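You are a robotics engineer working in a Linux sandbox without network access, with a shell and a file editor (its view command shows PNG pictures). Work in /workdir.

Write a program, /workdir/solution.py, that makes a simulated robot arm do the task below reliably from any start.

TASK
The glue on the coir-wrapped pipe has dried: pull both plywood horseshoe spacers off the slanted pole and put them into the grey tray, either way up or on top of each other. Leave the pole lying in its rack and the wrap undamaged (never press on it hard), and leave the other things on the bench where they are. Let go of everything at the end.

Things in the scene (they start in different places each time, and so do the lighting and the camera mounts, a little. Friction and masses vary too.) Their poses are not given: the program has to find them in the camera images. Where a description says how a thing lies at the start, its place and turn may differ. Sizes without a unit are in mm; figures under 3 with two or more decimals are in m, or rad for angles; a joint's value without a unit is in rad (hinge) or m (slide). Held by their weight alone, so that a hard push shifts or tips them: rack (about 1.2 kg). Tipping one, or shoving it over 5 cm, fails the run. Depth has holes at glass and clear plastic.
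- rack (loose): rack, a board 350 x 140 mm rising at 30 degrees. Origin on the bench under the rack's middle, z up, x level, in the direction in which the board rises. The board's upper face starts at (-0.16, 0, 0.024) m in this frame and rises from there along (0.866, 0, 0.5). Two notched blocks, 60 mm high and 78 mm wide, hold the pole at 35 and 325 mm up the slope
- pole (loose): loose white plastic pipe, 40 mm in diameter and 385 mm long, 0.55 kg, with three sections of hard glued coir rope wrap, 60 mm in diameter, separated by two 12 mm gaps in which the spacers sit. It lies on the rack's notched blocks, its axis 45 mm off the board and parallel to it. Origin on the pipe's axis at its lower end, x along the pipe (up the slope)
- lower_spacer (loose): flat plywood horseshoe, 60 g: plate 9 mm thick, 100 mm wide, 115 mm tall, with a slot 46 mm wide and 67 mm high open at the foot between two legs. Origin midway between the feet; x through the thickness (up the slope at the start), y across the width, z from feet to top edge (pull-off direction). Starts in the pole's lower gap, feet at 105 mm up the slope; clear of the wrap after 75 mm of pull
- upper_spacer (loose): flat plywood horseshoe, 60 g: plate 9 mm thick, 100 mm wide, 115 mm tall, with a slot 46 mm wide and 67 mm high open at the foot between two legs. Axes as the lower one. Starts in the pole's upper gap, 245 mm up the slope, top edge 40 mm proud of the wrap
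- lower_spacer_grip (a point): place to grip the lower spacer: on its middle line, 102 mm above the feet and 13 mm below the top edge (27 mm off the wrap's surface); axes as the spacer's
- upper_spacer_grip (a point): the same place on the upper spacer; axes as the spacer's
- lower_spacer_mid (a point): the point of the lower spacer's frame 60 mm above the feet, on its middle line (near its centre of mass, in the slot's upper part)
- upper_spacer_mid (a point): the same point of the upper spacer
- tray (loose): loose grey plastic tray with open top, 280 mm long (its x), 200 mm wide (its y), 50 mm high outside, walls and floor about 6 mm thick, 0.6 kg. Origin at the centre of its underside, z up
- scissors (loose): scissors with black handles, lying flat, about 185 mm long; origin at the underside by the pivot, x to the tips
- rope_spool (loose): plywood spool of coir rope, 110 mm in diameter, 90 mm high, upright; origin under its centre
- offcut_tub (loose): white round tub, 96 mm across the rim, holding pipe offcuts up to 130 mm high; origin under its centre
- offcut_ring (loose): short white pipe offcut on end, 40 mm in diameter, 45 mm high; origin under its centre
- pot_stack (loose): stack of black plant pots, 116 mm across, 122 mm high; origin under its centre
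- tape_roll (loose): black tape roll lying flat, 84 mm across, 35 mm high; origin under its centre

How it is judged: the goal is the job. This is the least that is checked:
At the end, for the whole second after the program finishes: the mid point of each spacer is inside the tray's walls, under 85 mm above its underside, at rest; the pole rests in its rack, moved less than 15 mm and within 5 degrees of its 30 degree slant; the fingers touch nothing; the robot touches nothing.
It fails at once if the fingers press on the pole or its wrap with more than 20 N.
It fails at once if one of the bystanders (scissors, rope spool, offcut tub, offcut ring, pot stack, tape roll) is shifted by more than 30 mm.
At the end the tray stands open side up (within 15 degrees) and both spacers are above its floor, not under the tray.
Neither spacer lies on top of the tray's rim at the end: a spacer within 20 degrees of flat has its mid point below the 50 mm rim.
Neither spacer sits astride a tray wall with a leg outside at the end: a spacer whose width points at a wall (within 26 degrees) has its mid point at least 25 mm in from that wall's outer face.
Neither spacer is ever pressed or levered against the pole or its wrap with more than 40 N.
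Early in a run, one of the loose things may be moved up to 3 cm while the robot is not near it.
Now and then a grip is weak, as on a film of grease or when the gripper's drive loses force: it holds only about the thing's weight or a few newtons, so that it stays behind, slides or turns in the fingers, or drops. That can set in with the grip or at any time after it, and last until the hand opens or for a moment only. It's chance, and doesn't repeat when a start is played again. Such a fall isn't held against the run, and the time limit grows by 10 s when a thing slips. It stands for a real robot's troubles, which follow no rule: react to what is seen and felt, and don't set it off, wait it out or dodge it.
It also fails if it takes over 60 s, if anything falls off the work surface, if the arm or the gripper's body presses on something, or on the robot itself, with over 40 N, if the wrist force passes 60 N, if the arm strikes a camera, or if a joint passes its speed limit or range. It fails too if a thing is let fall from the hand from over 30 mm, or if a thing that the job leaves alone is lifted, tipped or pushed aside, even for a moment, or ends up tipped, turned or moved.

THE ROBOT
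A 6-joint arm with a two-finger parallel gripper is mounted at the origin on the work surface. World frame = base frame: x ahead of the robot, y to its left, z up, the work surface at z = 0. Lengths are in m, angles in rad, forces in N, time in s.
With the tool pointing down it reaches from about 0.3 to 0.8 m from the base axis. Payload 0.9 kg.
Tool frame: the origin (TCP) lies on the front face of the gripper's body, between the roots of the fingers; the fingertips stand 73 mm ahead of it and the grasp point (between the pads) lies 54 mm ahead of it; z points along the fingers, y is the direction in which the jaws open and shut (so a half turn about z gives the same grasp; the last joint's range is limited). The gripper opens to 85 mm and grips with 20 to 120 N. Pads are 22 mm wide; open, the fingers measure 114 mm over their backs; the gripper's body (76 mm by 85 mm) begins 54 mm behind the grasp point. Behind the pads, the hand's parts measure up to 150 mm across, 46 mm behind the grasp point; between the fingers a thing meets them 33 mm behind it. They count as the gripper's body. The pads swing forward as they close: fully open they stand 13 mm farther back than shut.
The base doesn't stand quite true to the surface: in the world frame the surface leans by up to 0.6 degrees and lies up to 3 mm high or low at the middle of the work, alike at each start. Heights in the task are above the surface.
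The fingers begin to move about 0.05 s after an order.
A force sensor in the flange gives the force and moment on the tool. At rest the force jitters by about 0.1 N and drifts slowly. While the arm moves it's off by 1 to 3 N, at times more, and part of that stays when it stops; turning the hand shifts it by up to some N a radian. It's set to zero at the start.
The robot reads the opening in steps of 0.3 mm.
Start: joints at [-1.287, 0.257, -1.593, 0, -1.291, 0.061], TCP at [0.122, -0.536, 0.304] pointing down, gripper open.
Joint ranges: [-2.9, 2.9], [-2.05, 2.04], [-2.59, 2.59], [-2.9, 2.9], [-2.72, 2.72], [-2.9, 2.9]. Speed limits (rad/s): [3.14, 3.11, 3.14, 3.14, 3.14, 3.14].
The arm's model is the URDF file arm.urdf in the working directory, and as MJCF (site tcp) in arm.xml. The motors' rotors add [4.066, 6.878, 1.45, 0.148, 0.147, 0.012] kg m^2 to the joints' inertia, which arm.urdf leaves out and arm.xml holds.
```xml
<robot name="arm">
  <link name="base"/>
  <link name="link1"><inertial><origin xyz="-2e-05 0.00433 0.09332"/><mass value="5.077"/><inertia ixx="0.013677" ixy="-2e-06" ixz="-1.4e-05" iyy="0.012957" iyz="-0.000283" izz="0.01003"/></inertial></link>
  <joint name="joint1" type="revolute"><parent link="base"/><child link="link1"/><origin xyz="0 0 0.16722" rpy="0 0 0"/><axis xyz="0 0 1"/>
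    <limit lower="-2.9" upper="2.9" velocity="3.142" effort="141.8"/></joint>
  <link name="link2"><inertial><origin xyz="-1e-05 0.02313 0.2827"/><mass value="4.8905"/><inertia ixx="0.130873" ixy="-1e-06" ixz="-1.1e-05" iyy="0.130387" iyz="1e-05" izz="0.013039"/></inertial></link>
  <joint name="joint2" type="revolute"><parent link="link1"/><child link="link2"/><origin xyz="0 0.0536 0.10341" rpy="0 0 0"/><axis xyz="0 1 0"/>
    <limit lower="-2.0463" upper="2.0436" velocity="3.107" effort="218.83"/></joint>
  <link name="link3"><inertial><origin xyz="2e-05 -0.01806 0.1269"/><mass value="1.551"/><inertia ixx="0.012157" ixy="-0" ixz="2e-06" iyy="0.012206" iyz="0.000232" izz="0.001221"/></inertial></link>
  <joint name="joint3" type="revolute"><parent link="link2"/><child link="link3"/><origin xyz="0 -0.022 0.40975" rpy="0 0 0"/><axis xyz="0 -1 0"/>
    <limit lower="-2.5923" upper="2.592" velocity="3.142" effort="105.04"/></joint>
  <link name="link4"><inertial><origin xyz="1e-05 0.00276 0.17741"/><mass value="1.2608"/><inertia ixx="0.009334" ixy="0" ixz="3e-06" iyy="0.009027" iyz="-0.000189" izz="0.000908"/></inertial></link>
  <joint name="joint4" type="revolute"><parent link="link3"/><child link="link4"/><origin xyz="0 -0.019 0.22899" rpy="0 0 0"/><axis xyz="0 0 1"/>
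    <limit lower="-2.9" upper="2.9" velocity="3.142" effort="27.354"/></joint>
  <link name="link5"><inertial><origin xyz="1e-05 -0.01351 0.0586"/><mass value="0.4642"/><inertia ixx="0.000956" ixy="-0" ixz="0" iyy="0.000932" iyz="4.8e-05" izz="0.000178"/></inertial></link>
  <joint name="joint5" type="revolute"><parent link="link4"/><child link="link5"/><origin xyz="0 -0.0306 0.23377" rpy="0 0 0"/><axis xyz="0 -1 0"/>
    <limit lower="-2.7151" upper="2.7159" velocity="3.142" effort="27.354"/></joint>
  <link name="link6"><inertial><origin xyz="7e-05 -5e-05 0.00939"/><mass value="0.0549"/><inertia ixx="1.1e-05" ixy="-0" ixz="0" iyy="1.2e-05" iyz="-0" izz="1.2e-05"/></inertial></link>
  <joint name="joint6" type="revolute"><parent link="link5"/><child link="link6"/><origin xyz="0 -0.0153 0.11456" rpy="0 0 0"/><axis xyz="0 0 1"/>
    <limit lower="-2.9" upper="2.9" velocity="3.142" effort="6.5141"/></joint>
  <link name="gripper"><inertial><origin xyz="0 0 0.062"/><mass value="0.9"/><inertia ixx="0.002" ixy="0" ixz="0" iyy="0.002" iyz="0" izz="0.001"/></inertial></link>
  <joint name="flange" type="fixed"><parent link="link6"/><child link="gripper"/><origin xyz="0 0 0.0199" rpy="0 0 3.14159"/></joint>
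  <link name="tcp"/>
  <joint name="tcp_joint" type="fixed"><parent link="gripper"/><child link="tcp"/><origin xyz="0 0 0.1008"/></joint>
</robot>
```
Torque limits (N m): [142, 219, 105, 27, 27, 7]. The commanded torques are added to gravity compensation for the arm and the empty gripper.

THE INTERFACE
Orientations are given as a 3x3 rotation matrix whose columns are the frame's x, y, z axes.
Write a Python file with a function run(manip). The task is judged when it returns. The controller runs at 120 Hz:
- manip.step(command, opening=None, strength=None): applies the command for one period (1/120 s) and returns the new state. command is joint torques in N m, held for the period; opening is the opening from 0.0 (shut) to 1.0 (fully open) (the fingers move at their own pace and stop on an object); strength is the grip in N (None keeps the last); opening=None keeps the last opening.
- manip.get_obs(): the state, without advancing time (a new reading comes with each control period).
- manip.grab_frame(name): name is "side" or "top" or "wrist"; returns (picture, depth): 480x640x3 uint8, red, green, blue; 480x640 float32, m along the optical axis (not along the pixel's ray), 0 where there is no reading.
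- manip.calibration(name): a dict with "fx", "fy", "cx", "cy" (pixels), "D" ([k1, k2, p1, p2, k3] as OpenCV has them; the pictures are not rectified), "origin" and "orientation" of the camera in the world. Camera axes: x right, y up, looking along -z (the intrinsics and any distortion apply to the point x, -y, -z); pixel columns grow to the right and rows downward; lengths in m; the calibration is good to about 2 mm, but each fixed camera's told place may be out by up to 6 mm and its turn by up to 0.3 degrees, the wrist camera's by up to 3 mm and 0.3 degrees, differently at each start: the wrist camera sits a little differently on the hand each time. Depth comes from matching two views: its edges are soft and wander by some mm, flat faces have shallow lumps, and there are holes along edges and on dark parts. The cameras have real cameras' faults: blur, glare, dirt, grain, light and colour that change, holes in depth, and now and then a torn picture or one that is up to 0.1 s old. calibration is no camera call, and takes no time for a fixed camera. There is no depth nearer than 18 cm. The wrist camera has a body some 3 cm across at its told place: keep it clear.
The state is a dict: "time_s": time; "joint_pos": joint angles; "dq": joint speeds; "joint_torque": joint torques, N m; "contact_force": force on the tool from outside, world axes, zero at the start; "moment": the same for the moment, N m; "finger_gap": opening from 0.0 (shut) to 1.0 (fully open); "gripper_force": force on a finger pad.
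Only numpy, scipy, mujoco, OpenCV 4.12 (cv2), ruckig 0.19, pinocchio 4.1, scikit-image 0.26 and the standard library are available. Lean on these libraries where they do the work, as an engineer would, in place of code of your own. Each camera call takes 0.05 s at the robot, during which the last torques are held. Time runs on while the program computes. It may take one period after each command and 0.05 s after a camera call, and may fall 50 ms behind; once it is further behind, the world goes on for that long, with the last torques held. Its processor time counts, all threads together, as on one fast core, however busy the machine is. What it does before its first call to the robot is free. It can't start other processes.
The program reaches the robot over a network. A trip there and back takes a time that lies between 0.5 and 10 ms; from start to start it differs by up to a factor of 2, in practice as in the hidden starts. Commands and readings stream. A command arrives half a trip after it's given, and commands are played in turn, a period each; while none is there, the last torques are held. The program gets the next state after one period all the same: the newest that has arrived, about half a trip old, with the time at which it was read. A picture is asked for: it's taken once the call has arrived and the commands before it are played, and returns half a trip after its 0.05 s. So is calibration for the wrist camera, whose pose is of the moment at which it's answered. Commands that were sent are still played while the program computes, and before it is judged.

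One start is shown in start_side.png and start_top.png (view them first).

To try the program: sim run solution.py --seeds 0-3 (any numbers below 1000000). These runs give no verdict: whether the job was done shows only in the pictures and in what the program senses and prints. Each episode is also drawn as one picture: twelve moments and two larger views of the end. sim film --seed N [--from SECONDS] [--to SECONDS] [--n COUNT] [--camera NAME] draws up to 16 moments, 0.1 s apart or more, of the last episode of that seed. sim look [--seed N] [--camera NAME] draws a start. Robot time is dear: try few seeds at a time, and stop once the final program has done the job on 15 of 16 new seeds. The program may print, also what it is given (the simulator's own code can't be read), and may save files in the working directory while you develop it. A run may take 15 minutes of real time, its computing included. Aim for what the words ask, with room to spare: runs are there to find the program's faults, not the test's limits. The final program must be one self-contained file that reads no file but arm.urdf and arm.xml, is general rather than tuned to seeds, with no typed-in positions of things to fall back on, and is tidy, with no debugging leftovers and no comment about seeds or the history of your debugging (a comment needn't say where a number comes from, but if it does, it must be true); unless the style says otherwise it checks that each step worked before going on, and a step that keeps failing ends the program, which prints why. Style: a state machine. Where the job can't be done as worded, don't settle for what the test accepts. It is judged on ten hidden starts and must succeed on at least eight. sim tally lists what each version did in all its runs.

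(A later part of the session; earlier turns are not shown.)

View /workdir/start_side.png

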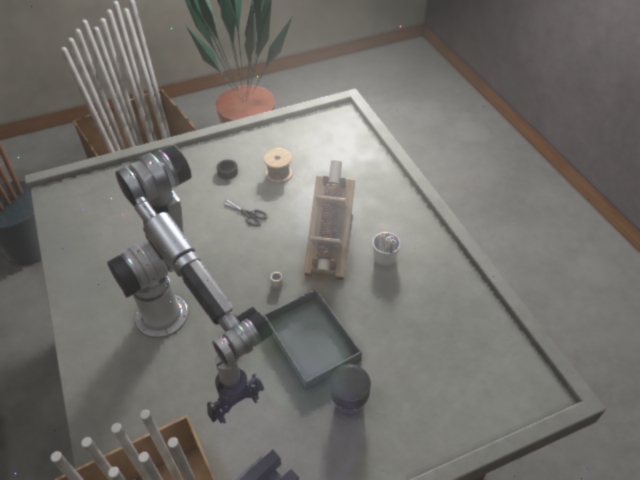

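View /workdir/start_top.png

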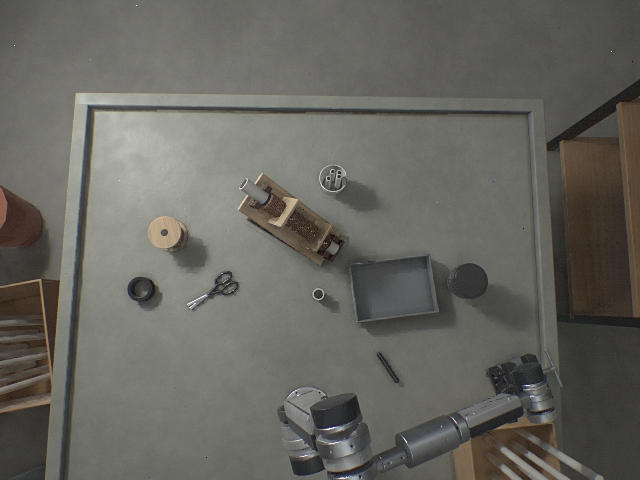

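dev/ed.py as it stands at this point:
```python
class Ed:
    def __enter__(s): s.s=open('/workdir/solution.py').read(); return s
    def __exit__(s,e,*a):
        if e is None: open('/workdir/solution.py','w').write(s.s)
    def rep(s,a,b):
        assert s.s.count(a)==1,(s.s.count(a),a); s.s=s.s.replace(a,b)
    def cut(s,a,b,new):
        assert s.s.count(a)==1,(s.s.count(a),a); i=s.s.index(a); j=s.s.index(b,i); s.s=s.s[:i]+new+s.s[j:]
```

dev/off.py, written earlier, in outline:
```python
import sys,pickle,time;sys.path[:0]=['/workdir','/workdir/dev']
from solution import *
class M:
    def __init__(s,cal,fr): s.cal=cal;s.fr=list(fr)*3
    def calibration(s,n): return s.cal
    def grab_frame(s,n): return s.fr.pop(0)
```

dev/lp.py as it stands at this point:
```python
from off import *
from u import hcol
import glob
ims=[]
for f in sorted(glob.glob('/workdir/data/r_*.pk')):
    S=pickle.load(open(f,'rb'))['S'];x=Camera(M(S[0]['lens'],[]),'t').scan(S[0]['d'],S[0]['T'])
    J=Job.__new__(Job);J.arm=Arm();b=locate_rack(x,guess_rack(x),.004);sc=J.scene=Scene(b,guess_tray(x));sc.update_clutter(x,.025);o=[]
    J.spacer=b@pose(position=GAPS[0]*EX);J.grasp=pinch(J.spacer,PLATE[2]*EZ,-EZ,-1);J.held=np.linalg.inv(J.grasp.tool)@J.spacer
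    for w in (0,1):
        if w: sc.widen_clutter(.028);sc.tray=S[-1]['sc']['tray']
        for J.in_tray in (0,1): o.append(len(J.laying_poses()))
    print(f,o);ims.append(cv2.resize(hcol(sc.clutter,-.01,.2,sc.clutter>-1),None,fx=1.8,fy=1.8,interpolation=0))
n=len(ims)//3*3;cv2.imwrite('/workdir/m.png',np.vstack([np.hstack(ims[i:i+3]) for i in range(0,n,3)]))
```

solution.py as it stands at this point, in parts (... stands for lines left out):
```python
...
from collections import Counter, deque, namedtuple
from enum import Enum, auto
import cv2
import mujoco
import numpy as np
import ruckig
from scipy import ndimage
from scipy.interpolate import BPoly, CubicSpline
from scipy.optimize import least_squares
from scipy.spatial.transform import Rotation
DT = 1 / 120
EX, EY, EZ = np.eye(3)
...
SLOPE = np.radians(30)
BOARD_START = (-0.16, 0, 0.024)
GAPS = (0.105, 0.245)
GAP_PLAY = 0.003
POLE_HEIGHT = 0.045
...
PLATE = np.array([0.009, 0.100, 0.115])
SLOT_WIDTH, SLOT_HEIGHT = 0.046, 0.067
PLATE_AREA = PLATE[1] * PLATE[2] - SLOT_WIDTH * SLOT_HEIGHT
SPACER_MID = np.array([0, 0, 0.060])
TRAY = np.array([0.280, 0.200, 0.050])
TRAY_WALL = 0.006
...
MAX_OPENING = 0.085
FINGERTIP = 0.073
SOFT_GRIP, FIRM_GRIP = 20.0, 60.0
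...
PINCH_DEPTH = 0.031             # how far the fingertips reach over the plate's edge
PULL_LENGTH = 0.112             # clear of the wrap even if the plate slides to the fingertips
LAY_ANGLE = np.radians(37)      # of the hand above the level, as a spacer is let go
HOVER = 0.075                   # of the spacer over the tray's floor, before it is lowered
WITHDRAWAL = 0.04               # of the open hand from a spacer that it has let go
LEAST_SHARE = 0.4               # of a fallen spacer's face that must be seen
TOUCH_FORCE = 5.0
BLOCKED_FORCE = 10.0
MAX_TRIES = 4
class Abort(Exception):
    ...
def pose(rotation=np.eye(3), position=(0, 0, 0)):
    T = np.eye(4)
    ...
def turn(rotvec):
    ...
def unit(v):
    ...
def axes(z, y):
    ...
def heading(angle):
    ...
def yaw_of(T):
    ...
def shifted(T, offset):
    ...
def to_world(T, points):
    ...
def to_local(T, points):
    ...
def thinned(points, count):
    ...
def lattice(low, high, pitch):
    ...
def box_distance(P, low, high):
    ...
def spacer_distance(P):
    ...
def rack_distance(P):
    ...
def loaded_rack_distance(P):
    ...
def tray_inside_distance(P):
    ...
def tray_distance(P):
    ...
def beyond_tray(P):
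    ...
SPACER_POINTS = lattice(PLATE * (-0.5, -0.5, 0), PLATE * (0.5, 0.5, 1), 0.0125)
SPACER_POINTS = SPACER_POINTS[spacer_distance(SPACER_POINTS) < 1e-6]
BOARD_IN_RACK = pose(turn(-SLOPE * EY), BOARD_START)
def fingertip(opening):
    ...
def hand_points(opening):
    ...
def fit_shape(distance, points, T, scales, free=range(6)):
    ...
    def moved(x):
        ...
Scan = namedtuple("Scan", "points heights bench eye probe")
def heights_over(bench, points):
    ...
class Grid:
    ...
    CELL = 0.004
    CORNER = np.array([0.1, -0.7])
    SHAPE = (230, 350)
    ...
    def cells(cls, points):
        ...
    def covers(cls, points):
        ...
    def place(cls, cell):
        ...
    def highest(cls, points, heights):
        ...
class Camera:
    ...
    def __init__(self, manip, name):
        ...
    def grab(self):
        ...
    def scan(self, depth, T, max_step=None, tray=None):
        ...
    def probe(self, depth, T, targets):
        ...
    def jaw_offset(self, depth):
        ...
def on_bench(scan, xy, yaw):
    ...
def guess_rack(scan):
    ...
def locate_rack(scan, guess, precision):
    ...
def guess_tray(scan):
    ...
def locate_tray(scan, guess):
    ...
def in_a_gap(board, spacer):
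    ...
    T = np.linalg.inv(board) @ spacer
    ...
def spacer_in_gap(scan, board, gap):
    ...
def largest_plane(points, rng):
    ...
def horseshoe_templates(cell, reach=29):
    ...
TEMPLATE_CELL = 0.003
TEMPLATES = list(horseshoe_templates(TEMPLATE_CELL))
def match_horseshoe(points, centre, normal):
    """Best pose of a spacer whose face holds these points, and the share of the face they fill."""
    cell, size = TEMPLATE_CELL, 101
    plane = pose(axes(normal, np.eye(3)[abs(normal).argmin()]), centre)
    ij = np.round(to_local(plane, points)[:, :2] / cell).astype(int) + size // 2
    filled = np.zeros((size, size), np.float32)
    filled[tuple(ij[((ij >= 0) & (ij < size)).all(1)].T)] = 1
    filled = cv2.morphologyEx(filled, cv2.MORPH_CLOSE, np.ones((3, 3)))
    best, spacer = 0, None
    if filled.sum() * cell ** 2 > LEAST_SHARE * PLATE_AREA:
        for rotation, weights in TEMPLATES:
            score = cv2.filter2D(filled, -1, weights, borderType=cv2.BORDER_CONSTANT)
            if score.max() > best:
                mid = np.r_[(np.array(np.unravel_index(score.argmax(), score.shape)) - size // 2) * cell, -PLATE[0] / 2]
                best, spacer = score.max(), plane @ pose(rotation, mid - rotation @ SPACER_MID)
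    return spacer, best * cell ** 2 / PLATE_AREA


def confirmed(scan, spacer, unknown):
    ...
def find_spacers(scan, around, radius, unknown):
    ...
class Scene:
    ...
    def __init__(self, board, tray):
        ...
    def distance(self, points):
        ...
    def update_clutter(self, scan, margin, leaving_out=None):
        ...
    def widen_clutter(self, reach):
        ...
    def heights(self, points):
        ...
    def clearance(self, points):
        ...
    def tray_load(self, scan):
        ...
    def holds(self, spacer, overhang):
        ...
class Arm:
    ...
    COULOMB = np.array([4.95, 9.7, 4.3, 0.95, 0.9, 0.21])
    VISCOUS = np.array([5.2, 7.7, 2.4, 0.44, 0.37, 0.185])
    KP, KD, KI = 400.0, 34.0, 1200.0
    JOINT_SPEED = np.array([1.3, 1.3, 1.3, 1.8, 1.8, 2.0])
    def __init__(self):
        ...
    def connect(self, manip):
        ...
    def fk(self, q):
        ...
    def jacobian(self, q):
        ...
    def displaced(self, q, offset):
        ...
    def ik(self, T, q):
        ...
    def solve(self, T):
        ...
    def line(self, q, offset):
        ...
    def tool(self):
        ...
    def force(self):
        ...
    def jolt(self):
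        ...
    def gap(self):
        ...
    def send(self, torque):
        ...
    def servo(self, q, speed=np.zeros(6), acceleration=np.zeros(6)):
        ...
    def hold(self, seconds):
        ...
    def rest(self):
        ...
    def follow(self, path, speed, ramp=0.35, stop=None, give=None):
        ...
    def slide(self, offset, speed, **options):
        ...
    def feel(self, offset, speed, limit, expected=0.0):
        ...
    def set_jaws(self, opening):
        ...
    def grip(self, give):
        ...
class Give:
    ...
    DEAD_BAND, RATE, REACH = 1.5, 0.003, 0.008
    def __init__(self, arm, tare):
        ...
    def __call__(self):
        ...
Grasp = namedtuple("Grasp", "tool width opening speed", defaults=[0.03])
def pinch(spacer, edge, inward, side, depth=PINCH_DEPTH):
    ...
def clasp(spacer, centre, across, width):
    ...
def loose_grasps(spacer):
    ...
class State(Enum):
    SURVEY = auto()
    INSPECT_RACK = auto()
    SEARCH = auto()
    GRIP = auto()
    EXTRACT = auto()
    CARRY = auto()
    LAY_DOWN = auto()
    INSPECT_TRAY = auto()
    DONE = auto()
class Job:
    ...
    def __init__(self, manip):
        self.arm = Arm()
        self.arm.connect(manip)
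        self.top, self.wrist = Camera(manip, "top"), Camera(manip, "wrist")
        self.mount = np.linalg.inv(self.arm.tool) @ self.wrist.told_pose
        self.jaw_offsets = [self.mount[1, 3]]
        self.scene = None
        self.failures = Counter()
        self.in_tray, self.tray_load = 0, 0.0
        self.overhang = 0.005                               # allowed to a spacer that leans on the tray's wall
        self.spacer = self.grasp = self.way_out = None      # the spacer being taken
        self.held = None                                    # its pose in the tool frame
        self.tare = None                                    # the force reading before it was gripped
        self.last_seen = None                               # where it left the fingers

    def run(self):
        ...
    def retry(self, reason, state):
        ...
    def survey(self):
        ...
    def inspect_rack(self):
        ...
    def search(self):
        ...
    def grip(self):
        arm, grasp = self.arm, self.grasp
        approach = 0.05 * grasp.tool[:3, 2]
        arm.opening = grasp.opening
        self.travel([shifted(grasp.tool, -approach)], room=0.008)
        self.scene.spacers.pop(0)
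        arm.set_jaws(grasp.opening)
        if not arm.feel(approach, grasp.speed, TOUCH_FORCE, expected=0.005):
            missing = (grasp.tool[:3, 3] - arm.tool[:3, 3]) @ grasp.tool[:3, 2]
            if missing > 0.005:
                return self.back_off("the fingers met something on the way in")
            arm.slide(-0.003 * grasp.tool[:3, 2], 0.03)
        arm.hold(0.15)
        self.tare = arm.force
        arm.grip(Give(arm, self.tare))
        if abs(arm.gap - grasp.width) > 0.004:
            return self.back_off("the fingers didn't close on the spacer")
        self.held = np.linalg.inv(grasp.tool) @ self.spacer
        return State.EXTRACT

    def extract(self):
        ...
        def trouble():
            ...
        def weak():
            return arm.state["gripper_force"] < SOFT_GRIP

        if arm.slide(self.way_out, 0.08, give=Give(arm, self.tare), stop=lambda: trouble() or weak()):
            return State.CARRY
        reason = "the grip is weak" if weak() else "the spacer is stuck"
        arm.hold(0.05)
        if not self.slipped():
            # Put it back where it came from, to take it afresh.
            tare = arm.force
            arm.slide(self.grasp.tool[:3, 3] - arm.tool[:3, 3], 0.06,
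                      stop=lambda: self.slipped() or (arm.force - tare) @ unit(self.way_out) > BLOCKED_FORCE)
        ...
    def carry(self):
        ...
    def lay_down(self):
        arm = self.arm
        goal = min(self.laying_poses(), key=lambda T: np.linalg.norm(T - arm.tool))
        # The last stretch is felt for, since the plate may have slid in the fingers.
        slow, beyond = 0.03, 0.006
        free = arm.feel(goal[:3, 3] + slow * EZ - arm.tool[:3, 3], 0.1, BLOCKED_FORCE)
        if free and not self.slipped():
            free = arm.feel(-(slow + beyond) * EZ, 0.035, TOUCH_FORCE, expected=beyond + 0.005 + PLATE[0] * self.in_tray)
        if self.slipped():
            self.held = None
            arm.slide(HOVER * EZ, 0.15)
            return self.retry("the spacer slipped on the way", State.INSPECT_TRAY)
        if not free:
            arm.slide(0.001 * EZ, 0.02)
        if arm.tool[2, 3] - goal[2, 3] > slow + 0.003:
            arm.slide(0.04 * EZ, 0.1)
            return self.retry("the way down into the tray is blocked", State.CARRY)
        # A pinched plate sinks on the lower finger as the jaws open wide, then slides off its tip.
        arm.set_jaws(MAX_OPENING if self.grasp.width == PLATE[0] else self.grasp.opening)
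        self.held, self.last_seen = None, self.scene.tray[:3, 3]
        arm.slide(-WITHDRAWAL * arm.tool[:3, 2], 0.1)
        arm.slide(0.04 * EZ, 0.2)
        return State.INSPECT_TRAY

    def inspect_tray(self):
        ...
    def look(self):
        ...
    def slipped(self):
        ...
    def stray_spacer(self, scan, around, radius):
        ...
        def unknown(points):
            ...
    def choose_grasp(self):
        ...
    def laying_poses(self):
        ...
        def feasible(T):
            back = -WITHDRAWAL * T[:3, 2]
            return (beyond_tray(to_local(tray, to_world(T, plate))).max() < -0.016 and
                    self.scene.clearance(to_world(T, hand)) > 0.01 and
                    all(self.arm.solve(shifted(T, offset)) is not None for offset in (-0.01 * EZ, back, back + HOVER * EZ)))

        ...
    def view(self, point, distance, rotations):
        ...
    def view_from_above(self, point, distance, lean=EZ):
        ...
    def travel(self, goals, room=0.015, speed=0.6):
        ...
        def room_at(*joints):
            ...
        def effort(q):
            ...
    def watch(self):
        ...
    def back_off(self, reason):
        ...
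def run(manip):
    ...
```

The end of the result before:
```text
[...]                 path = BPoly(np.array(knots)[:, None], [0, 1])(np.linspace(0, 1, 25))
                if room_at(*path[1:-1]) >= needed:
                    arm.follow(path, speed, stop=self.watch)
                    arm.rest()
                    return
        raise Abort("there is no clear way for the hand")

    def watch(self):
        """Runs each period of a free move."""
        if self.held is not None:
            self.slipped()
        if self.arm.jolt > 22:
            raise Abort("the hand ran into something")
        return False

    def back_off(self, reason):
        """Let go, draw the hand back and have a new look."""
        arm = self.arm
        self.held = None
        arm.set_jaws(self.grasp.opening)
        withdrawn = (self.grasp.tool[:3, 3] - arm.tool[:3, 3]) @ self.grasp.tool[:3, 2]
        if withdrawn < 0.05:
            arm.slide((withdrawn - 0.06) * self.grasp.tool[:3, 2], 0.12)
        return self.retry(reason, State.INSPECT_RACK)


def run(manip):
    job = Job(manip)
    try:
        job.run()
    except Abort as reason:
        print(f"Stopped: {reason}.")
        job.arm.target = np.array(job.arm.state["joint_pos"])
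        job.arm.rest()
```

```bash
cd /workdir; python - <<'E'
import sys;sys.path.insert(0,'dev')
from ed import Ed
with Ed() as e:
    e.rep('''            tare = arm.force
            arm.slide(self.grasp.tool[:3, 3] - arm.tool[:3, 3], 0.06,
                      stop=lambda: self.slipped() or (arm.force - tare) @ unit(self.way_out) > BLOCKED_FORCE)
''','''            tare, out = arm.force, unit(self.way_out)
            arm.slide(self.grasp.tool[:3, 3] + 0.001 * out - arm.tool[:3, 3], 0.045,
                      stop=lambda: self.slipped() or (arm.force - tare) @ out > TOUCH_FORCE)
''')
    e.rep("arm.tool[:3, 3], 0.1, BLOCKED_FORCE)","arm.tool[:3, 3], 0.08, BLOCKED_FORCE)")
    e.rep("            free = arm.feel(-(slow + beyond) * EZ, 0.035, TOUCH_FORCE, expected=beyond + 0.005 + PLATE[0] * self.in_tray)",
          "            expected = beyond + 0.005 + PLATE[0] * self.in_tray\n            free = arm.feel(-(slow + beyond) * EZ, 0.035, TOUCH_FORCE, expected)")
    e.rep('''            return (beyond_tray(to_local(tray, to_world(T, plate))).max() < -0.016 and
                    self.scene.clearance(to_world(T, hand)) > 0.01 and
                    all(self.arm.solve(shifted(T, offset)) is not None for offset in (-0.01 * EZ, back, back + HOVER * EZ)))
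''','''            stops = (shifted(T, offset) for offset in (-0.01 * EZ, back, back + HOVER * EZ))
            return (beyond_tray(to_local(tray, to_world(T, plate))).max() < -0.016
                    and self.scene.clearance(to_world(T, hand)) > 0.01
                    and all(self.arm.solve(stop) is not None for stop in stops))
''')
    e.rep("                mid = np.r_[(np.array(np.unravel_index(score.argmax(), score.shape)) - size // 2) * cell, -PLATE[0] / 2]\n",
          "                peak = np.array(np.unravel_index(score.argmax(), score.shape))\n                mid = np.r_[(peak - size // 2) * cell, -PLATE[0] / 2]\n")
    e.rep("        self.jaw_offsets = [self.mount[1, 3]]\n","        self.jaw_offsets = [self.mount[1, 3]]               # the told one, then the measured ones\n")
E
awk 'length>120{print FILENAME": "FNR": "length}' solution.py
cat > dev/mg.py <<'E'
from off import *
import glob
A=Arm()
for f in sorted(glob.glob('/workdir/data/r_*.pk')):
    d=pickle.load(open(f,'rb'));L=d['L'];S=d['S'];F=ndimage.uniform_filter1d(L[:,13:16],6,axis=0);v=np.abs(np.gradient(L[:,7:13],axis=0)*120).max(1)
    j=np.linalg.norm(F[24:]-F[:-24],axis=1)[v[24:]>.5].max()
    b0,b1=S[2]['sc']['board'],S[-1]['sc']['board']
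    i=np.argmax(L[:,17]>1);R=A.fk(L[i,7:13])[:3,:3];G=(F[i-5:i+220]-F[i-25:i-10].mean(0))@R
    print(f[-8:],'jolt',j.round(1),'rack shift',desc(np.linalg.inv(b0)@b1),'grip+pull F',abs(G).max(0).round(1),'pull',abs(G[60:]).max(0).round(1))
E
python dev/mg.py; sed -n 360,875p solution.py
```

```text
r_344.pk jolt 5.6 rack shift [ 0.  -0.2  0.  -0.   0.   0. ] grip+pull F [1.2 0.9 6. ] pull [1.2 0.9 2.9]
a/r_4.pk jolt 7.1 rack shift [ 0.3  0.3 -0.1 -0.1 -0.  -0.1] grip+pull F [1.5 3.2 7.1] pull [0.7 2.7 2.5]
/r_41.pk jolt 7.3 rack shift [ 0.3 -0.1 -0.   0.   0.   0. ] grip+pull F [1.2 4.8 6.1] pull [1.2 4.8 3.9]
r_576.pk jolt 7.7 rack shift [ 0.9 -0.2  0.2  0.   0.   0. ] grip+pull F [1.3 1.9 5.8] pull [1.1 1.9 2.4]
r_609.pk jolt 6.8 rack shift [ 0.2  0.  -0.   0.  -0.  -0. ] grip+pull F [1.5 2.4 8.4] pull [1.5 1.4 2.2]
r_647.pk jolt 8.2 rack shift [ 0.3  0.4  0.   0.  -0.  -0. ] grip+pull F [1.  1.5 5.9] pull [1.  1.5 2.1]
r_892.pk jolt 6.7 rack shift [ 1.8  0.3  0.  -0.1  0.  -0. ] grip+pull F [1.2 1.5 6.7] pull [1.2 1.5 3.2]
r_898.pk jolt 6.7 rack shift [ 0.2 -0.  -0.  -0.  -0.   0. ] grip+pull F [1.2 1.7 5.7] pull [1.2 1.3 2.9]
/r_93.pk jolt 8.0 rack shift [ 0.2 -0.1  0.   0.   0.   0. ] grip+pull F [1.  1.7 4.9] pull [0.8 1.7 2.5]
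r_935.pk jolt 6.7 rack shift [ 1.5 -0.1  0.   0.   0.   0. ] grip+pull F [1.8 1.7 6.9] pull [1.8 1.7 3.1]
def locate_tray(scan, guess):
    """Fit the tray to what shows of it, or None. The guess may be out by some centimetres."""
    guess = on_bench(scan, guess[:2, 3], yaw_of(guess))
    near = beyond_tray(to_local(guess, scan.points)) < 0.06
    top = cv2.dilate(Grid.highest(scan.points[near], scan.heights[near]), np.ones((3, 3)))
    near &= top[Grid.cells(scan.points)] < TRAY[2] + 0.01       # leaves out taller neighbours
    walls = scan.points[near & (scan.heights > 0.012)]
    floor = scan.points[near & (abs(scan.heights - TRAY_WALL) < 0.002)]
    points = np.vstack([thinned(walls, 500), thinned(floor, 300)])
    fits = [fit_shape(tray_inside_distance, points, guess @ pose(position=(x, y, 0)), (0.012, 0.004, 0.0015), (0, 1, 5))
            for x in (0, -0.03, 0.03) for y in (0, -0.03, 0.03)]
    tray = max(fits, key=lambda fit: fit[1])[0]
    walls = to_local(tray, walls)
    walls = walls[abs(tray_distance(walls)) < 0.003]
    on_end_and_side = (abs(walls[:, :2]) > TRAY[:2] / 2 - TRAY_WALL - 0.003).sum(0)
    return tray if on_end_and_side.min() > 60 else None


def in_a_gap(board, spacer):
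    """Whether the spacer stands across the pole, between two sections of the wrap."""
    T = np.linalg.inv(board) @ spacer
    along, across, up = to_world(T, SPACER_MID)
    return (abs(T[0, 0]) > np.cos(np.radians(8)) and min(abs(along - gap) for gap in GAPS) < 0.012
            and abs(across) < 0.06 and 0 < up < 0.135)


def spacer_in_gap(scan, board, gap):
    """The pose of the spacer that sits in this gap of the wrap, or None."""
    seat = board @ pose(position=gap * EX)
    local = to_local(seat, scan.points)
    near = (abs(local[:, 0]) < 0.012) & (abs(local[:, 1]) < 0.09) & (local[:, 2] > 0.005)
    near[near] = rack_distance(local[near] + gap * EX) > 0.005
    proud = local[near & (local[:, 2] > 0.085)]
    if len(proud) < 150:
        return None
    guess = seat @ pose(position=(0, 0, np.percentile(proud[:, 2], 90) - PLATE[2]))
    points = thinned(scan.points[near], 1000)
    spacer, met = fit_shape(spacer_distance, points, guess, (0.004, 0.001))
    upright = spacer[:3, 2] @ board[:3, 2] > np.cos(np.radians(20))
    return spacer if upright and in_a_gap(board, spacer) and met > 0.6 * len(points) else None


def largest_plane(points, rng):
    """RANSAC. Returns a point of the plane, its normal and which points lie in it."""
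    a, b, c = points[rng.integers(len(points), size=(3, 150))]
    normals = np.cross(b - a, c - a)
    normals /= np.linalg.norm(normals, axis=1, keepdims=True) + 1e-12
    votes = (abs(thinned(points, 800) @ normals.T - (a * normals).sum(1)) < 0.002).sum(0) * normals.any(1)
    centre, normal = a[votes.argmax()], normals[votes.argmax()]
    flat = points[abs((points - centre) @ normal) < 0.002]
    centre, normal = flat.mean(0), np.linalg.eigh(np.cov(flat.T))[1][:, 0]
    return centre, normal, abs((points - centre) @ normal) < 0.003


def horseshoe_templates(cell, reach=29):
    """For each turn in the plane: the spacer's axes, and weights for wood on it, beside it and in its slot."""
    window = np.pad(np.indices((2 * reach + 1,) * 2).reshape(2, -1).T - reach, ((0, 0), (0, 1))) * cell
    for angle in np.radians(np.arange(0, 360, 6)):
        rotation = axes(heading(angle), np.cross(heading(angle), EZ))
        local = window @ rotation + SPACER_MID
        distance = spacer_distance(local)
        slot = (abs(local[:, 1]) < SLOT_WIDTH / 2) & (local[:, 2] > 0) & (local[:, 2] < SLOT_HEIGHT)
        weights = (distance < 0) - ((distance > 0.003) & (distance < 0.024)) * (1.0 + 2 * slot)
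        yield rotation, weights.reshape(2 * reach + 1, -1).astype(np.float32)


TEMPLATE_CELL = 0.003
TEMPLATES = list(horseshoe_templates(TEMPLATE_CELL))


def match_horseshoe(points, centre, normal):
    """Best pose of a spacer whose face holds these points, and the share of the face they fill."""
    cell, size = TEMPLATE_CELL, 101
    plane = pose(axes(normal, np.eye(3)[abs(normal).argmin()]), centre)
    ij = np.round(to_local(plane, points)[:, :2] / cell).astype(int) + size // 2
    filled = np.zeros((size, size), np.float32)
    filled[tuple(ij[((ij >= 0) & (ij < size)).all(1)].T)] = 1
    filled = cv2.morphologyEx(filled, cv2.MORPH_CLOSE, np.ones((3, 3)))
    best, spacer = 0, None
    if filled.sum() * cell ** 2 > LEAST_SHARE * PLATE_AREA:
        for rotation, weights in TEMPLATES:
            score = cv2.filter2D(filled, -1, weights, borderType=cv2.BORDER_CONSTANT)
            if score.max() > best:
                peak = np.array(np.unravel_index(score.argmax(), score.shape))
                mid = np.r_[(peak - size // 2) * cell, -PLATE[0] / 2]
                best, spacer = score.max(), plane @ pose(rotation, mid - rotation @ SPACER_MID)
    return spacer, best * cell ** 2 / PLATE_AREA


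def confirmed(scan, spacer, unknown):
    """Whether the depth shows this spacer's face, nothing through it, and its slot and outline open."""
    side = np.sign(to_local(spacer, scan.eye)[0])
    plane = lattice((0, -0.066, -0.016), (0, 0.066, 0.131), 0.004)
    outside = spacer_distance(plane)
    face, around = outside < -0.004, (outside > 0.005) & (outside < 0.015)
    slot = (outside > 0.005) & (abs(plane[:, 1]) < SLOT_WIDTH / 2) & (abs(plane[:, 2] - 0.04) < 0.025)
    seen = scan.probe(to_world(spacer, plane + side * PLATE[0] / 2 * EX))
    proud = side * to_local(spacer, seen)[:, 0] - PLATE[0] / 2
    flush, other = abs(proud) < 0.002, (abs(proud) > 0.004) | (np.isfinite(proud) & ~unknown(seen))
    return (flush[face].mean() > LEAST_SHARE and (proud[face] < -0.004).mean() < 0.06
            and (flush & ~other)[around].mean() < 0.15 and other[slot].mean() > 0.5
            and heights_over(scan.bench, to_world(spacer, SPACER_POINTS)).min() > -0.004)


def find_spacers(scan, around, radius, unknown):
    """Yields the poses of spacers that lie anyhow near there. unknown(points) tells which may be theirs."""
    points = scan.points[(scan.heights > 0.002) & (np.linalg.norm(scan.points[:, :2] - around[:2], axis=1) < radius)]
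    points = points[unknown(points)]
    rng = np.random.default_rng(0)
    labels, _ = ndimage.label(Grid.highest(points, points[:, 2] + 1) > 0)
    label = labels[Grid.cells(points)]
    for index in np.argsort(-np.bincount(label, minlength=1))[:8]:
        rest = points[label == index]
        for _ in range(4):
            if len(rest) < 250:
                break
            centre, normal, flat = largest_plane(rest, rng)
            spacer, share = match_horseshoe(rest[flat], centre, normal * np.sign(normal @ (scan.eye - centre)))
            if share > LEAST_SHARE:
                spacer = fit_shape(spacer_distance, thinned(rest, 1500), spacer, (0.002, 0.001))[0]
                if confirmed(scan, spacer, unknown):
                    yield spacer
                    flat = spacer_distance(to_local(spacer, rest)) < 0.004
            rest = rest[~flat]


class Scene:
    """What is known of the bench: the rack, the tray, the spacers and a height map of the rest."""

    def __init__(self, board, tray):
        self.board, self.tray = board, tray
        self.spacers = []
        self.clutter = np.zeros(Grid.SHAPE, np.float32)
        self.bench = np.zeros(3)

    def distance(self, points):
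        """From the rack, the tray and the known spacers."""
        parts = [rack_distance(to_local(self.board, points)), tray_distance(to_local(self.tray, points))]
        return np.minimum.reduce(parts + [spacer_distance(to_local(T, points)) for T in self.spacers])

    def update_clutter(self, scan, margin, leaving_out=None):
        """Enter what the scan shows, but for the known things and what lies under the board."""
        heights = np.where(scan.heights > margin / 2, scan.heights, 0)
        raised = np.flatnonzero(heights)
        points = scan.points[raised]
        local = to_local(self.board, points)
        known = (self.distance(points) < margin) | (loaded_rack_distance(local) < margin)
        known |= (abs(local[:, 0] - 0.2) < 0.22) & (abs(local[:, 1]) < 0.07 + margin) & (local[:, 2] < 0)
        if leaving_out is not None:
            known |= spacer_distance(to_local(leaving_out, points)) < margin
        heights[raised[known]] = 0
        top = cv2.medianBlur(Grid.highest(scan.points, heights), 3)
        blobs, _ = ndimage.label(top > 0)
        top[(blobs > 0) & (np.bincount(blobs.ravel())[blobs] < 20)] = 0      # specks of blurred depth
        self.clutter = np.where(top < 0, self.clutter, cv2.dilate(top, np.ones((3, 3))))
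        self.bench = scan.bench

    def widen_clutter(self, reach):
        """Allow for things being moved by up to reach, though not into the tray."""
        size = 2 * round(reach / Grid.CELL) + 1
        self.clutter = cv2.dilate(self.clutter, cv2.getStructuringElement(cv2.MORPH_ELLIPSE, (size, size)))
        places = np.pad(Grid.place(np.moveaxis(np.indices(Grid.SHAPE), 0, -1)), ((0, 0), (0, 0), (0, 1)))
        self.clutter[beyond_tray(to_local(self.tray, places)) < 0] = 0

    def heights(self, points):
        return heights_over(self.bench, points)

    def clearance(self, points):
        """The least room between the points and anything but the bench itself."""
        heights = self.heights(points)
        low = heights < 0.4
        if not low.any():
            return np.inf
        points, heights = points[low], heights[low]
        below = self.clutter[Grid.cells(points)] * Grid.covers(points)
        return min(self.distance(points).min(), (heights - below)[below > 0].min(initial=np.inf))

    def tray_load(self, scan):
        """The volume heaped on the tray's floor, in spacers."""
        local = to_local(self.tray, scan.points)
        inside = (beyond_tray(local) < -0.014) & (local[:, 2] < 0.13)
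        depth = Grid.highest(scan.points[inside], local[inside, 2] - TRAY_WALL)
        depth = cv2.medianBlur(depth, 3)
        return depth[depth > 0.004].sum() * Grid.CELL ** 2 / (PLATE_AREA * PLATE[0])

    def holds(self, spacer, overhang):
        """Whether the spacer rests on the tray's floor or its load, jutting over the rim by at most overhang."""
        T = np.linalg.inv(self.tray) @ spacer
        points, mid = to_world(T, SPACER_POINTS), to_world(T, SPACER_MID)
        beyond = beyond_tray(points)
        return (points[:, 2].min() < 0.022 and beyond[points[:, 2] < TRAY[2] - 0.003].max() < 0
                and beyond.max() < overhang and beyond_tray(mid) < -0.025)


# ----------------------------------------------------------------- the arm

class Arm:
    """Kinematics, and path tracking by computed torque with friction feed-forward."""
    COULOMB = np.array([4.95, 9.7, 4.3, 0.95, 0.9, 0.21])
    VISCOUS = np.array([5.2, 7.7, 2.4, 0.44, 0.37, 0.185])
    KP, KD, KI = 400.0, 34.0, 1200.0
    JOINT_SPEED = np.array([1.3, 1.3, 1.3, 1.8, 1.8, 2.0])

    def __init__(self):
        self.model = mujoco.MjModel.from_xml_path("arm.xml")
        self.model.opt.gravity[:] = 0
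        self.model.opt.disableflags |= mujoco.mjtDisableBit.mjDSBL_CONSTRAINT
        self.data = mujoco.MjData(self.model)
        self.limits = self.model.jnt_range[:, 1] - 0.12
        self.integral = np.zeros(6)
        self.forces = deque(maxlen=30)
        self.opening, self.strength = MAX_OPENING, SOFT_GRIP
        self.manip = self.state = self.target = None

    def connect(self, manip):
        self.manip, self.state = manip, manip.get_obs()
        self.target = np.array(self.state["joint_pos"])

    def fk(self, q):
        self.data.qpos[:] = q
        mujoco.mj_kinematics(self.model, self.data)
        return pose(self.data.site_xmat[0].reshape(3, 3), self.data.site_xpos[0])

    def jacobian(self, q):
        self.fk(q)
        J = np.zeros((6, 6))
        mujoco.mj_comPos(self.model, self.data)
        mujoco.mj_jacSite(self.model, self.data, J[:3], J[3:], 0)
        return J

    def displaced(self, q, offset):
        """The joints with the hand shifted by a few millimetres."""
        return q + np.linalg.solve(self.jacobian(q), np.r_[offset, 0, 0, 0])

    def ik(self, T, q):
        """Joints for T near q, with the elbow up and the wrist well bent; None if there are none."""
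        for _ in range(40):
            now = self.fk(q)
            error = np.r_[T[:3, 3] - now[:3, 3], Rotation.from_matrix(T[:3, :3] @ now[:3, :3].T).as_rotvec()]
            if abs(error).max() < 1e-5:
                return q if (abs(q) < self.limits).all() and q[2] < -0.4 and -2.25 < q[4] < -0.2 else None
            J = self.jacobian(q)
            step = J.T @ np.linalg.solve(J @ J.T + 1e-5 * np.eye(6), error)
            q = q + step * min(1, 0.5 / abs(step).max())
        return None

    def solve(self, T):
        """Joints for T, wherever the arm is now."""
        wrist = T[:3, 3] - 0.235 * T[:3, 2]
        q = np.array([np.arctan2(wrist[1], wrist[0]), 0.2, -1.7, 0, -1.2, 0])
        x_axis = self.fk(q)[:3, :3].T @ T[:3, 0]
        q[5] = np.arctan2(x_axis[1], x_axis[0])
        return self.ik(T, q)

    def line(self, q, offset):
        """Joint path that shifts the hand along a straight line, or None."""
        start, path = self.fk(q), [q]
        for share in np.linspace(0, 1, 7)[1:]:
            path.append(self.ik(shifted(start, share * offset), path[-1]))
            if path[-1] is None:
                return None
        return np.array(path)

    @property
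    def tool(self):
        return self.fk(self.state["joint_pos"])

    @property
    def force(self):
        return np.mean(list(self.forces)[-6:], axis=0)

    @property
    def jolt(self):
        """The change in force over the last quarter second; the sensor's offset wanders as the hand turns."""
        return np.linalg.norm(self.force - np.mean(list(self.forces)[:6], axis=0))

    @property
    def gap(self):
        return self.state["finger_gap"] * MAX_OPENING

    def send(self, torque):
        self.state = self.manip.step(torque, self.opening / MAX_OPENING, self.strength)
        self.forces.append(self.state["contact_force"])

    def servo(self, q, speed=np.zeros(6), acceleration=np.zeros(6)):
        error = q - self.state["joint_pos"] - speed * DT
        self.integral = np.clip(self.integral + error * DT, -0.004, 0.004)
        self.data.qpos[:], self.data.qvel[:] = self.state["joint_pos"], speed
        self.data.qacc[:] = (acceleration + self.KP * error + self.KD * (speed - self.state["dq"])
                             + self.KI * self.integral)
        mujoco.mj_inverse(self.model, self.data)
        friction = self.COULOMB * 0.92 * np.tanh((speed + 8 * error) / 0.005) + self.VISCOUS * speed
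        self.target = q
        self.send(self.data.qfrc_inverse + friction)

    def hold(self, seconds):
        for _ in range(round(seconds / DT)):
            self.servo(self.target)

    def rest(self):
        """Come to a stop and leave the arm to its friction, so that the program may look and think."""
        for _ in range(60):
            self.servo(self.target)
            if abs(self.state["dq"]).max() < 0.015:
                break
        self.integral[:] = 0
        for _ in range(4):
            self.send(np.zeros(6))

    def follow(self, path, speed, ramp=0.35, stop=None, give=None):
        """Track a joint path; speed is the fingertips'. Returns False if stop() cut it short.

        give, if any, is called each period and returns a shift of the hand off the path.
        """
        tips = np.array([to_world(self.fk(q), FINGERTIP * EZ) for q in path])
        spans = np.maximum(np.linalg.norm(np.diff(tips, axis=0), axis=1) / speed,
                           (abs(np.diff(path, axis=0)) / self.JOINT_SPEED).max(1))
        knots = np.r_[0, np.cumsum(np.maximum(ndimage.gaussian_filter1d(spans, 2), 1e-4))]
        spline = CubicSpline(knots, path)
        request, profile = ruckig.InputParameter(1), ruckig.Trajectory(1)
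        request.target_position, request.max_velocity = [knots[-1]], [1.0]
        request.max_acceleration, request.max_jerk = [1.5 / ramp], [4.5 / ramp ** 2]
        ruckig.Ruckig(1).calculate(request, profile)
        for time in np.arange(DT, profile.duration + DT, DT):
            (s,), (rate,), (gain,) = profile.at_time(time)
            q, tangent = spline(s), spline(s, 1)
            if give:
                q = self.displaced(q, give())
            self.servo(q, tangent * rate, tangent * gain + spline(s, 2) * rate ** 2)
            if stop and stop():
                self.target = np.array(self.state["joint_pos"])
                return False
        return True

    def slide(self, offset, speed, **options):
        path = self.line(self.target, offset)
        if path is None:
            raise Abort("a straight move of the hand is out of the arm's reach")
        return self.follow(path, speed, ramp=0.2, **options)

    def feel(self, offset, speed, limit, expected=0.0):
        """Slide until the force changes by limit. Returns whether the way was free.

        A touch farther than expected from the end may be the sensor's noise: it counts if it is felt again.
        """
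        goal, touched_at = self.fk(self.target)[:3, 3] + offset, np.inf
        while True:
            self.hold(0.1)
            tare = self.force
            if self.slide(goal - self.fk(self.target)[:3, 3], speed,
                          stop=lambda: np.linalg.norm(self.force - tare) > limit):
                return True
            left = np.linalg.norm(goal - self.tool[:3, 3])
            if left < expected or left > touched_at - 0.003:
                return False
            touched_at = left
            self.slide(-0.003 * unit(offset), 0.05)

    def set_jaws(self, opening):
        self.opening = opening
        for _ in range(120):
            if abs(self.gap - opening) < 0.002:
                return
            self.servo(self.target)
        raise Abort("the fingers are blocked")

    def grip(self, give):
        """Close slowly and softly while the hand yields, then tighten."""
        seat, self.strength = self.target, SOFT_GRIP
        for _ in range(150):
            self.opening = max(0.0, self.opening - 0.06 * DT)
            if self.opening == 0 or self.state["gripper_force"] > SOFT_GRIP / 2:
                self.strength = min(FIRM_GRIP, self.strength + 130 * DT)
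            self.servo(self.displaced(seat, give()))
            if self.opening == 0 and self.strength == FIRM_GRIP:
                break


class Give:
    """Lets the hand yield sideways and backwards, so that it doesn't lever or push on the rack."""
    DEAD_BAND, RATE, REACH = 1.5, 0.003, 0.008

    def __init__(self, arm, tare):
        self.arm, self.tare = arm, tare
        self.rotation = arm.tool[:3, :3]
        self.shift = np.zeros(3)

    def __call__(self):
        force = (self.arm.force - self.tare) @ self.rotation
        excess = force - np.clip(force, -self.DEAD_BAND, [self.DEAD_BAND, self.DEAD_BAND, np.inf])
        self.shift = np.clip(self.shift + self.RATE * excess * DT, -self.REACH, self.REACH)
        return self.rotation @ self.shift


# ------------------------------------------------------------------ grasps

# tool: the hand's pose; width: of the wood between the pads; opening and speed: on the way in.
Grasp = namedtuple("Grasp", "tool width opening speed", defaults=[0.03])


def pinch(spacer, edge, inward, side, depth=PINCH_DEPTH):
    """Pads on the two faces, reaching in over a point of the edge (spacer's frame)."""
    tool = pose(axes(inward, side * EX), edge + inward * (depth - fingertip(PLATE[0])))
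    return Grasp(spacer @ tool, PLATE[0], 0.032)


def clasp(spacer, centre, across, width):
    """From the upper face, with one finger in the slot and the tips just short of the lower face."""
    down = -EX * np.sign(spacer[2, 0])
    tool = pose(axes(down, across), centre + down * (PLATE[0] / 2 - 0.002 - fingertip(width)))
    return Grasp(spacer @ tool, width, width + 0.016)


def loose_grasps(spacer):
    """Ways to take a spacer that lies anywhere."""
    _, width, height = PLATE
    leg = (width - SLOT_WIDTH) / 2
    for side in (1, -1):
        yield clasp(spacer, EZ * (height + SLOT_HEIGHT) / 2, side * EZ, height - SLOT_HEIGHT)
        for offset in (0, -0.03, 0.03):
            yield pinch(spacer, height * EZ + offset * EY, -EZ, side)
        for flank in (EY, -EY):
            for level in (0.05, 0.02):
                yield clasp(spacer, flank * (width - leg) / 2 + level * EZ, side * EY, leg)
            for depth in (PINCH_DEPTH, 0.017):
                for level in (0.09, 0.065, 0.03):
                    yield pinch(spacer, flank * width / 2 + level * EZ, -flank, side, depth)
                yield pinch(spacer, flank * (width - leg) / 2, EZ, side, depth)
            for slant in (0.6, 1, 1.7):
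                yield pinch(spacer, flank * width / 2 + height * EZ, unit(-flank - slant * EZ), side, 0.027)
                yield pinch(spacer, flank * width / 2, unit(-flank + slant * EZ), side, 0.027)


# ------------------------------------------------------- the state machine

class State(Enum):
    SURVEY = auto()
    INSPECT_RACK = auto()
    SEARCH = auto()
    GRIP = auto()
    EXTRACT = auto()
    CARRY = auto()
    LAY_DOWN = auto()
    INSPECT_TRAY = auto()
    DONE = auto()


class Job:
    """Each state is a method that does one step, checks it and returns the next state."""

    def __init__(self, manip):
        self.arm = Arm()
        self.arm.connect(manip)
        self.top, self.wrist = Camera(manip, "top"), Camera(manip, "wrist")
        self.mount = np.linalg.inv(self.arm.tool) @ self.wrist.told_pose
        self.jaw_offsets = [self.mount[1, 3]]               # the told one, then the measured ones
        self.scene = None
        self.failures = Counter()
        self.in_tray, self.tray_load = 0, 0.0
        self.overhang = 0.005                               # allowed to a spacer that leans on the tray's wall
        self.spacer = self.grasp = self.way_out = None      # the spacer being taken
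        self.held = None                                    # its pose in the tool frame
        self.tare = None                                    # the force reading before it was gripped
        self.last_seen = None                               # where it left the fingers

    def run(self):
        state = State.SURVEY
        while state is not State.DONE:
            print(f"{self.arm.state['time_s']:5.1f} s  {state.name}")
            state = getattr(self, state.name.lower())()
            self.arm.rest()
        print("Done: both spacers are in the tray and the pole is in its rack.")

    def retry(self, reason, state):
        self.failures[reason] += 1
        if self.failures[reason] >= MAX_TRIES:
            raise Abort(f"{reason} ({MAX_TRIES} times)")
        print(f"         {reason}")
        return state

    # States.

    def survey(self):
        scan = self.top.scan(self.top.grab(), self.top.told_pose)
        guess = guess_rack(scan) if scan else None
        board = locate_rack(scan, guess, 0.004) if guess is not None else None
        tray = guess_tray(scan) if scan else None
        if board is None or tray is None:
            return self.retry("the top camera doesn't show the rack and the tray", State.SURVEY)
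        self.scene = Scene(board, tray)
        self.scene.spacers = [board @ pose(position=gap * EX) for gap in GAPS]
        self.scene.update_clutter(scan, margin=0.025)
        self.scene.widen_clutter(0.028)
        return State.INSPECT_RACK

    def inspect_rack(self):
        scene = self.scene
        self.view(to_world(scene.board, np.array([np.mean(GAPS), 0, 0.07])), 0.29,
                  [axes(-scene.board[:3, 2], side * scene.board[:3, 0]) for side in (1, -1)])
        scan = self.look()
        board = locate_rack(scan, scene.board, 0.001)
        if board is None:
            return self.retry("the pole isn't seen lying in its rack", State.INSPECT_RACK)
        moved, scene.board = (board[:3, 3] - scene.board[:3, 3]) @ board[:3, 0], board
        if abs(moved) > 0.02:
            return self.retry("the rack has moved, so the view of the spacers is poor", State.INSPECT_RACK)
        scene.spacers = [T for T in (spacer_in_gap(scan, board, gap) for gap in GAPS) if T is not None]
        if self.in_tray + len(scene.spacers) < len(GAPS):
            if self.last_seen is None:
                return self.retry("a spacer isn't seen on the pole", State.INSPECT_RACK)
            return State.SEARCH
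        if not scene.spacers:
            return State.DONE
        self.spacer = scene.spacers[0]
        self.way_out = PULL_LENGTH * board[:3, 2]
        # The plate leans on the wrap below it. The jaws stand it square in mid-gap, so that it runs free.
```

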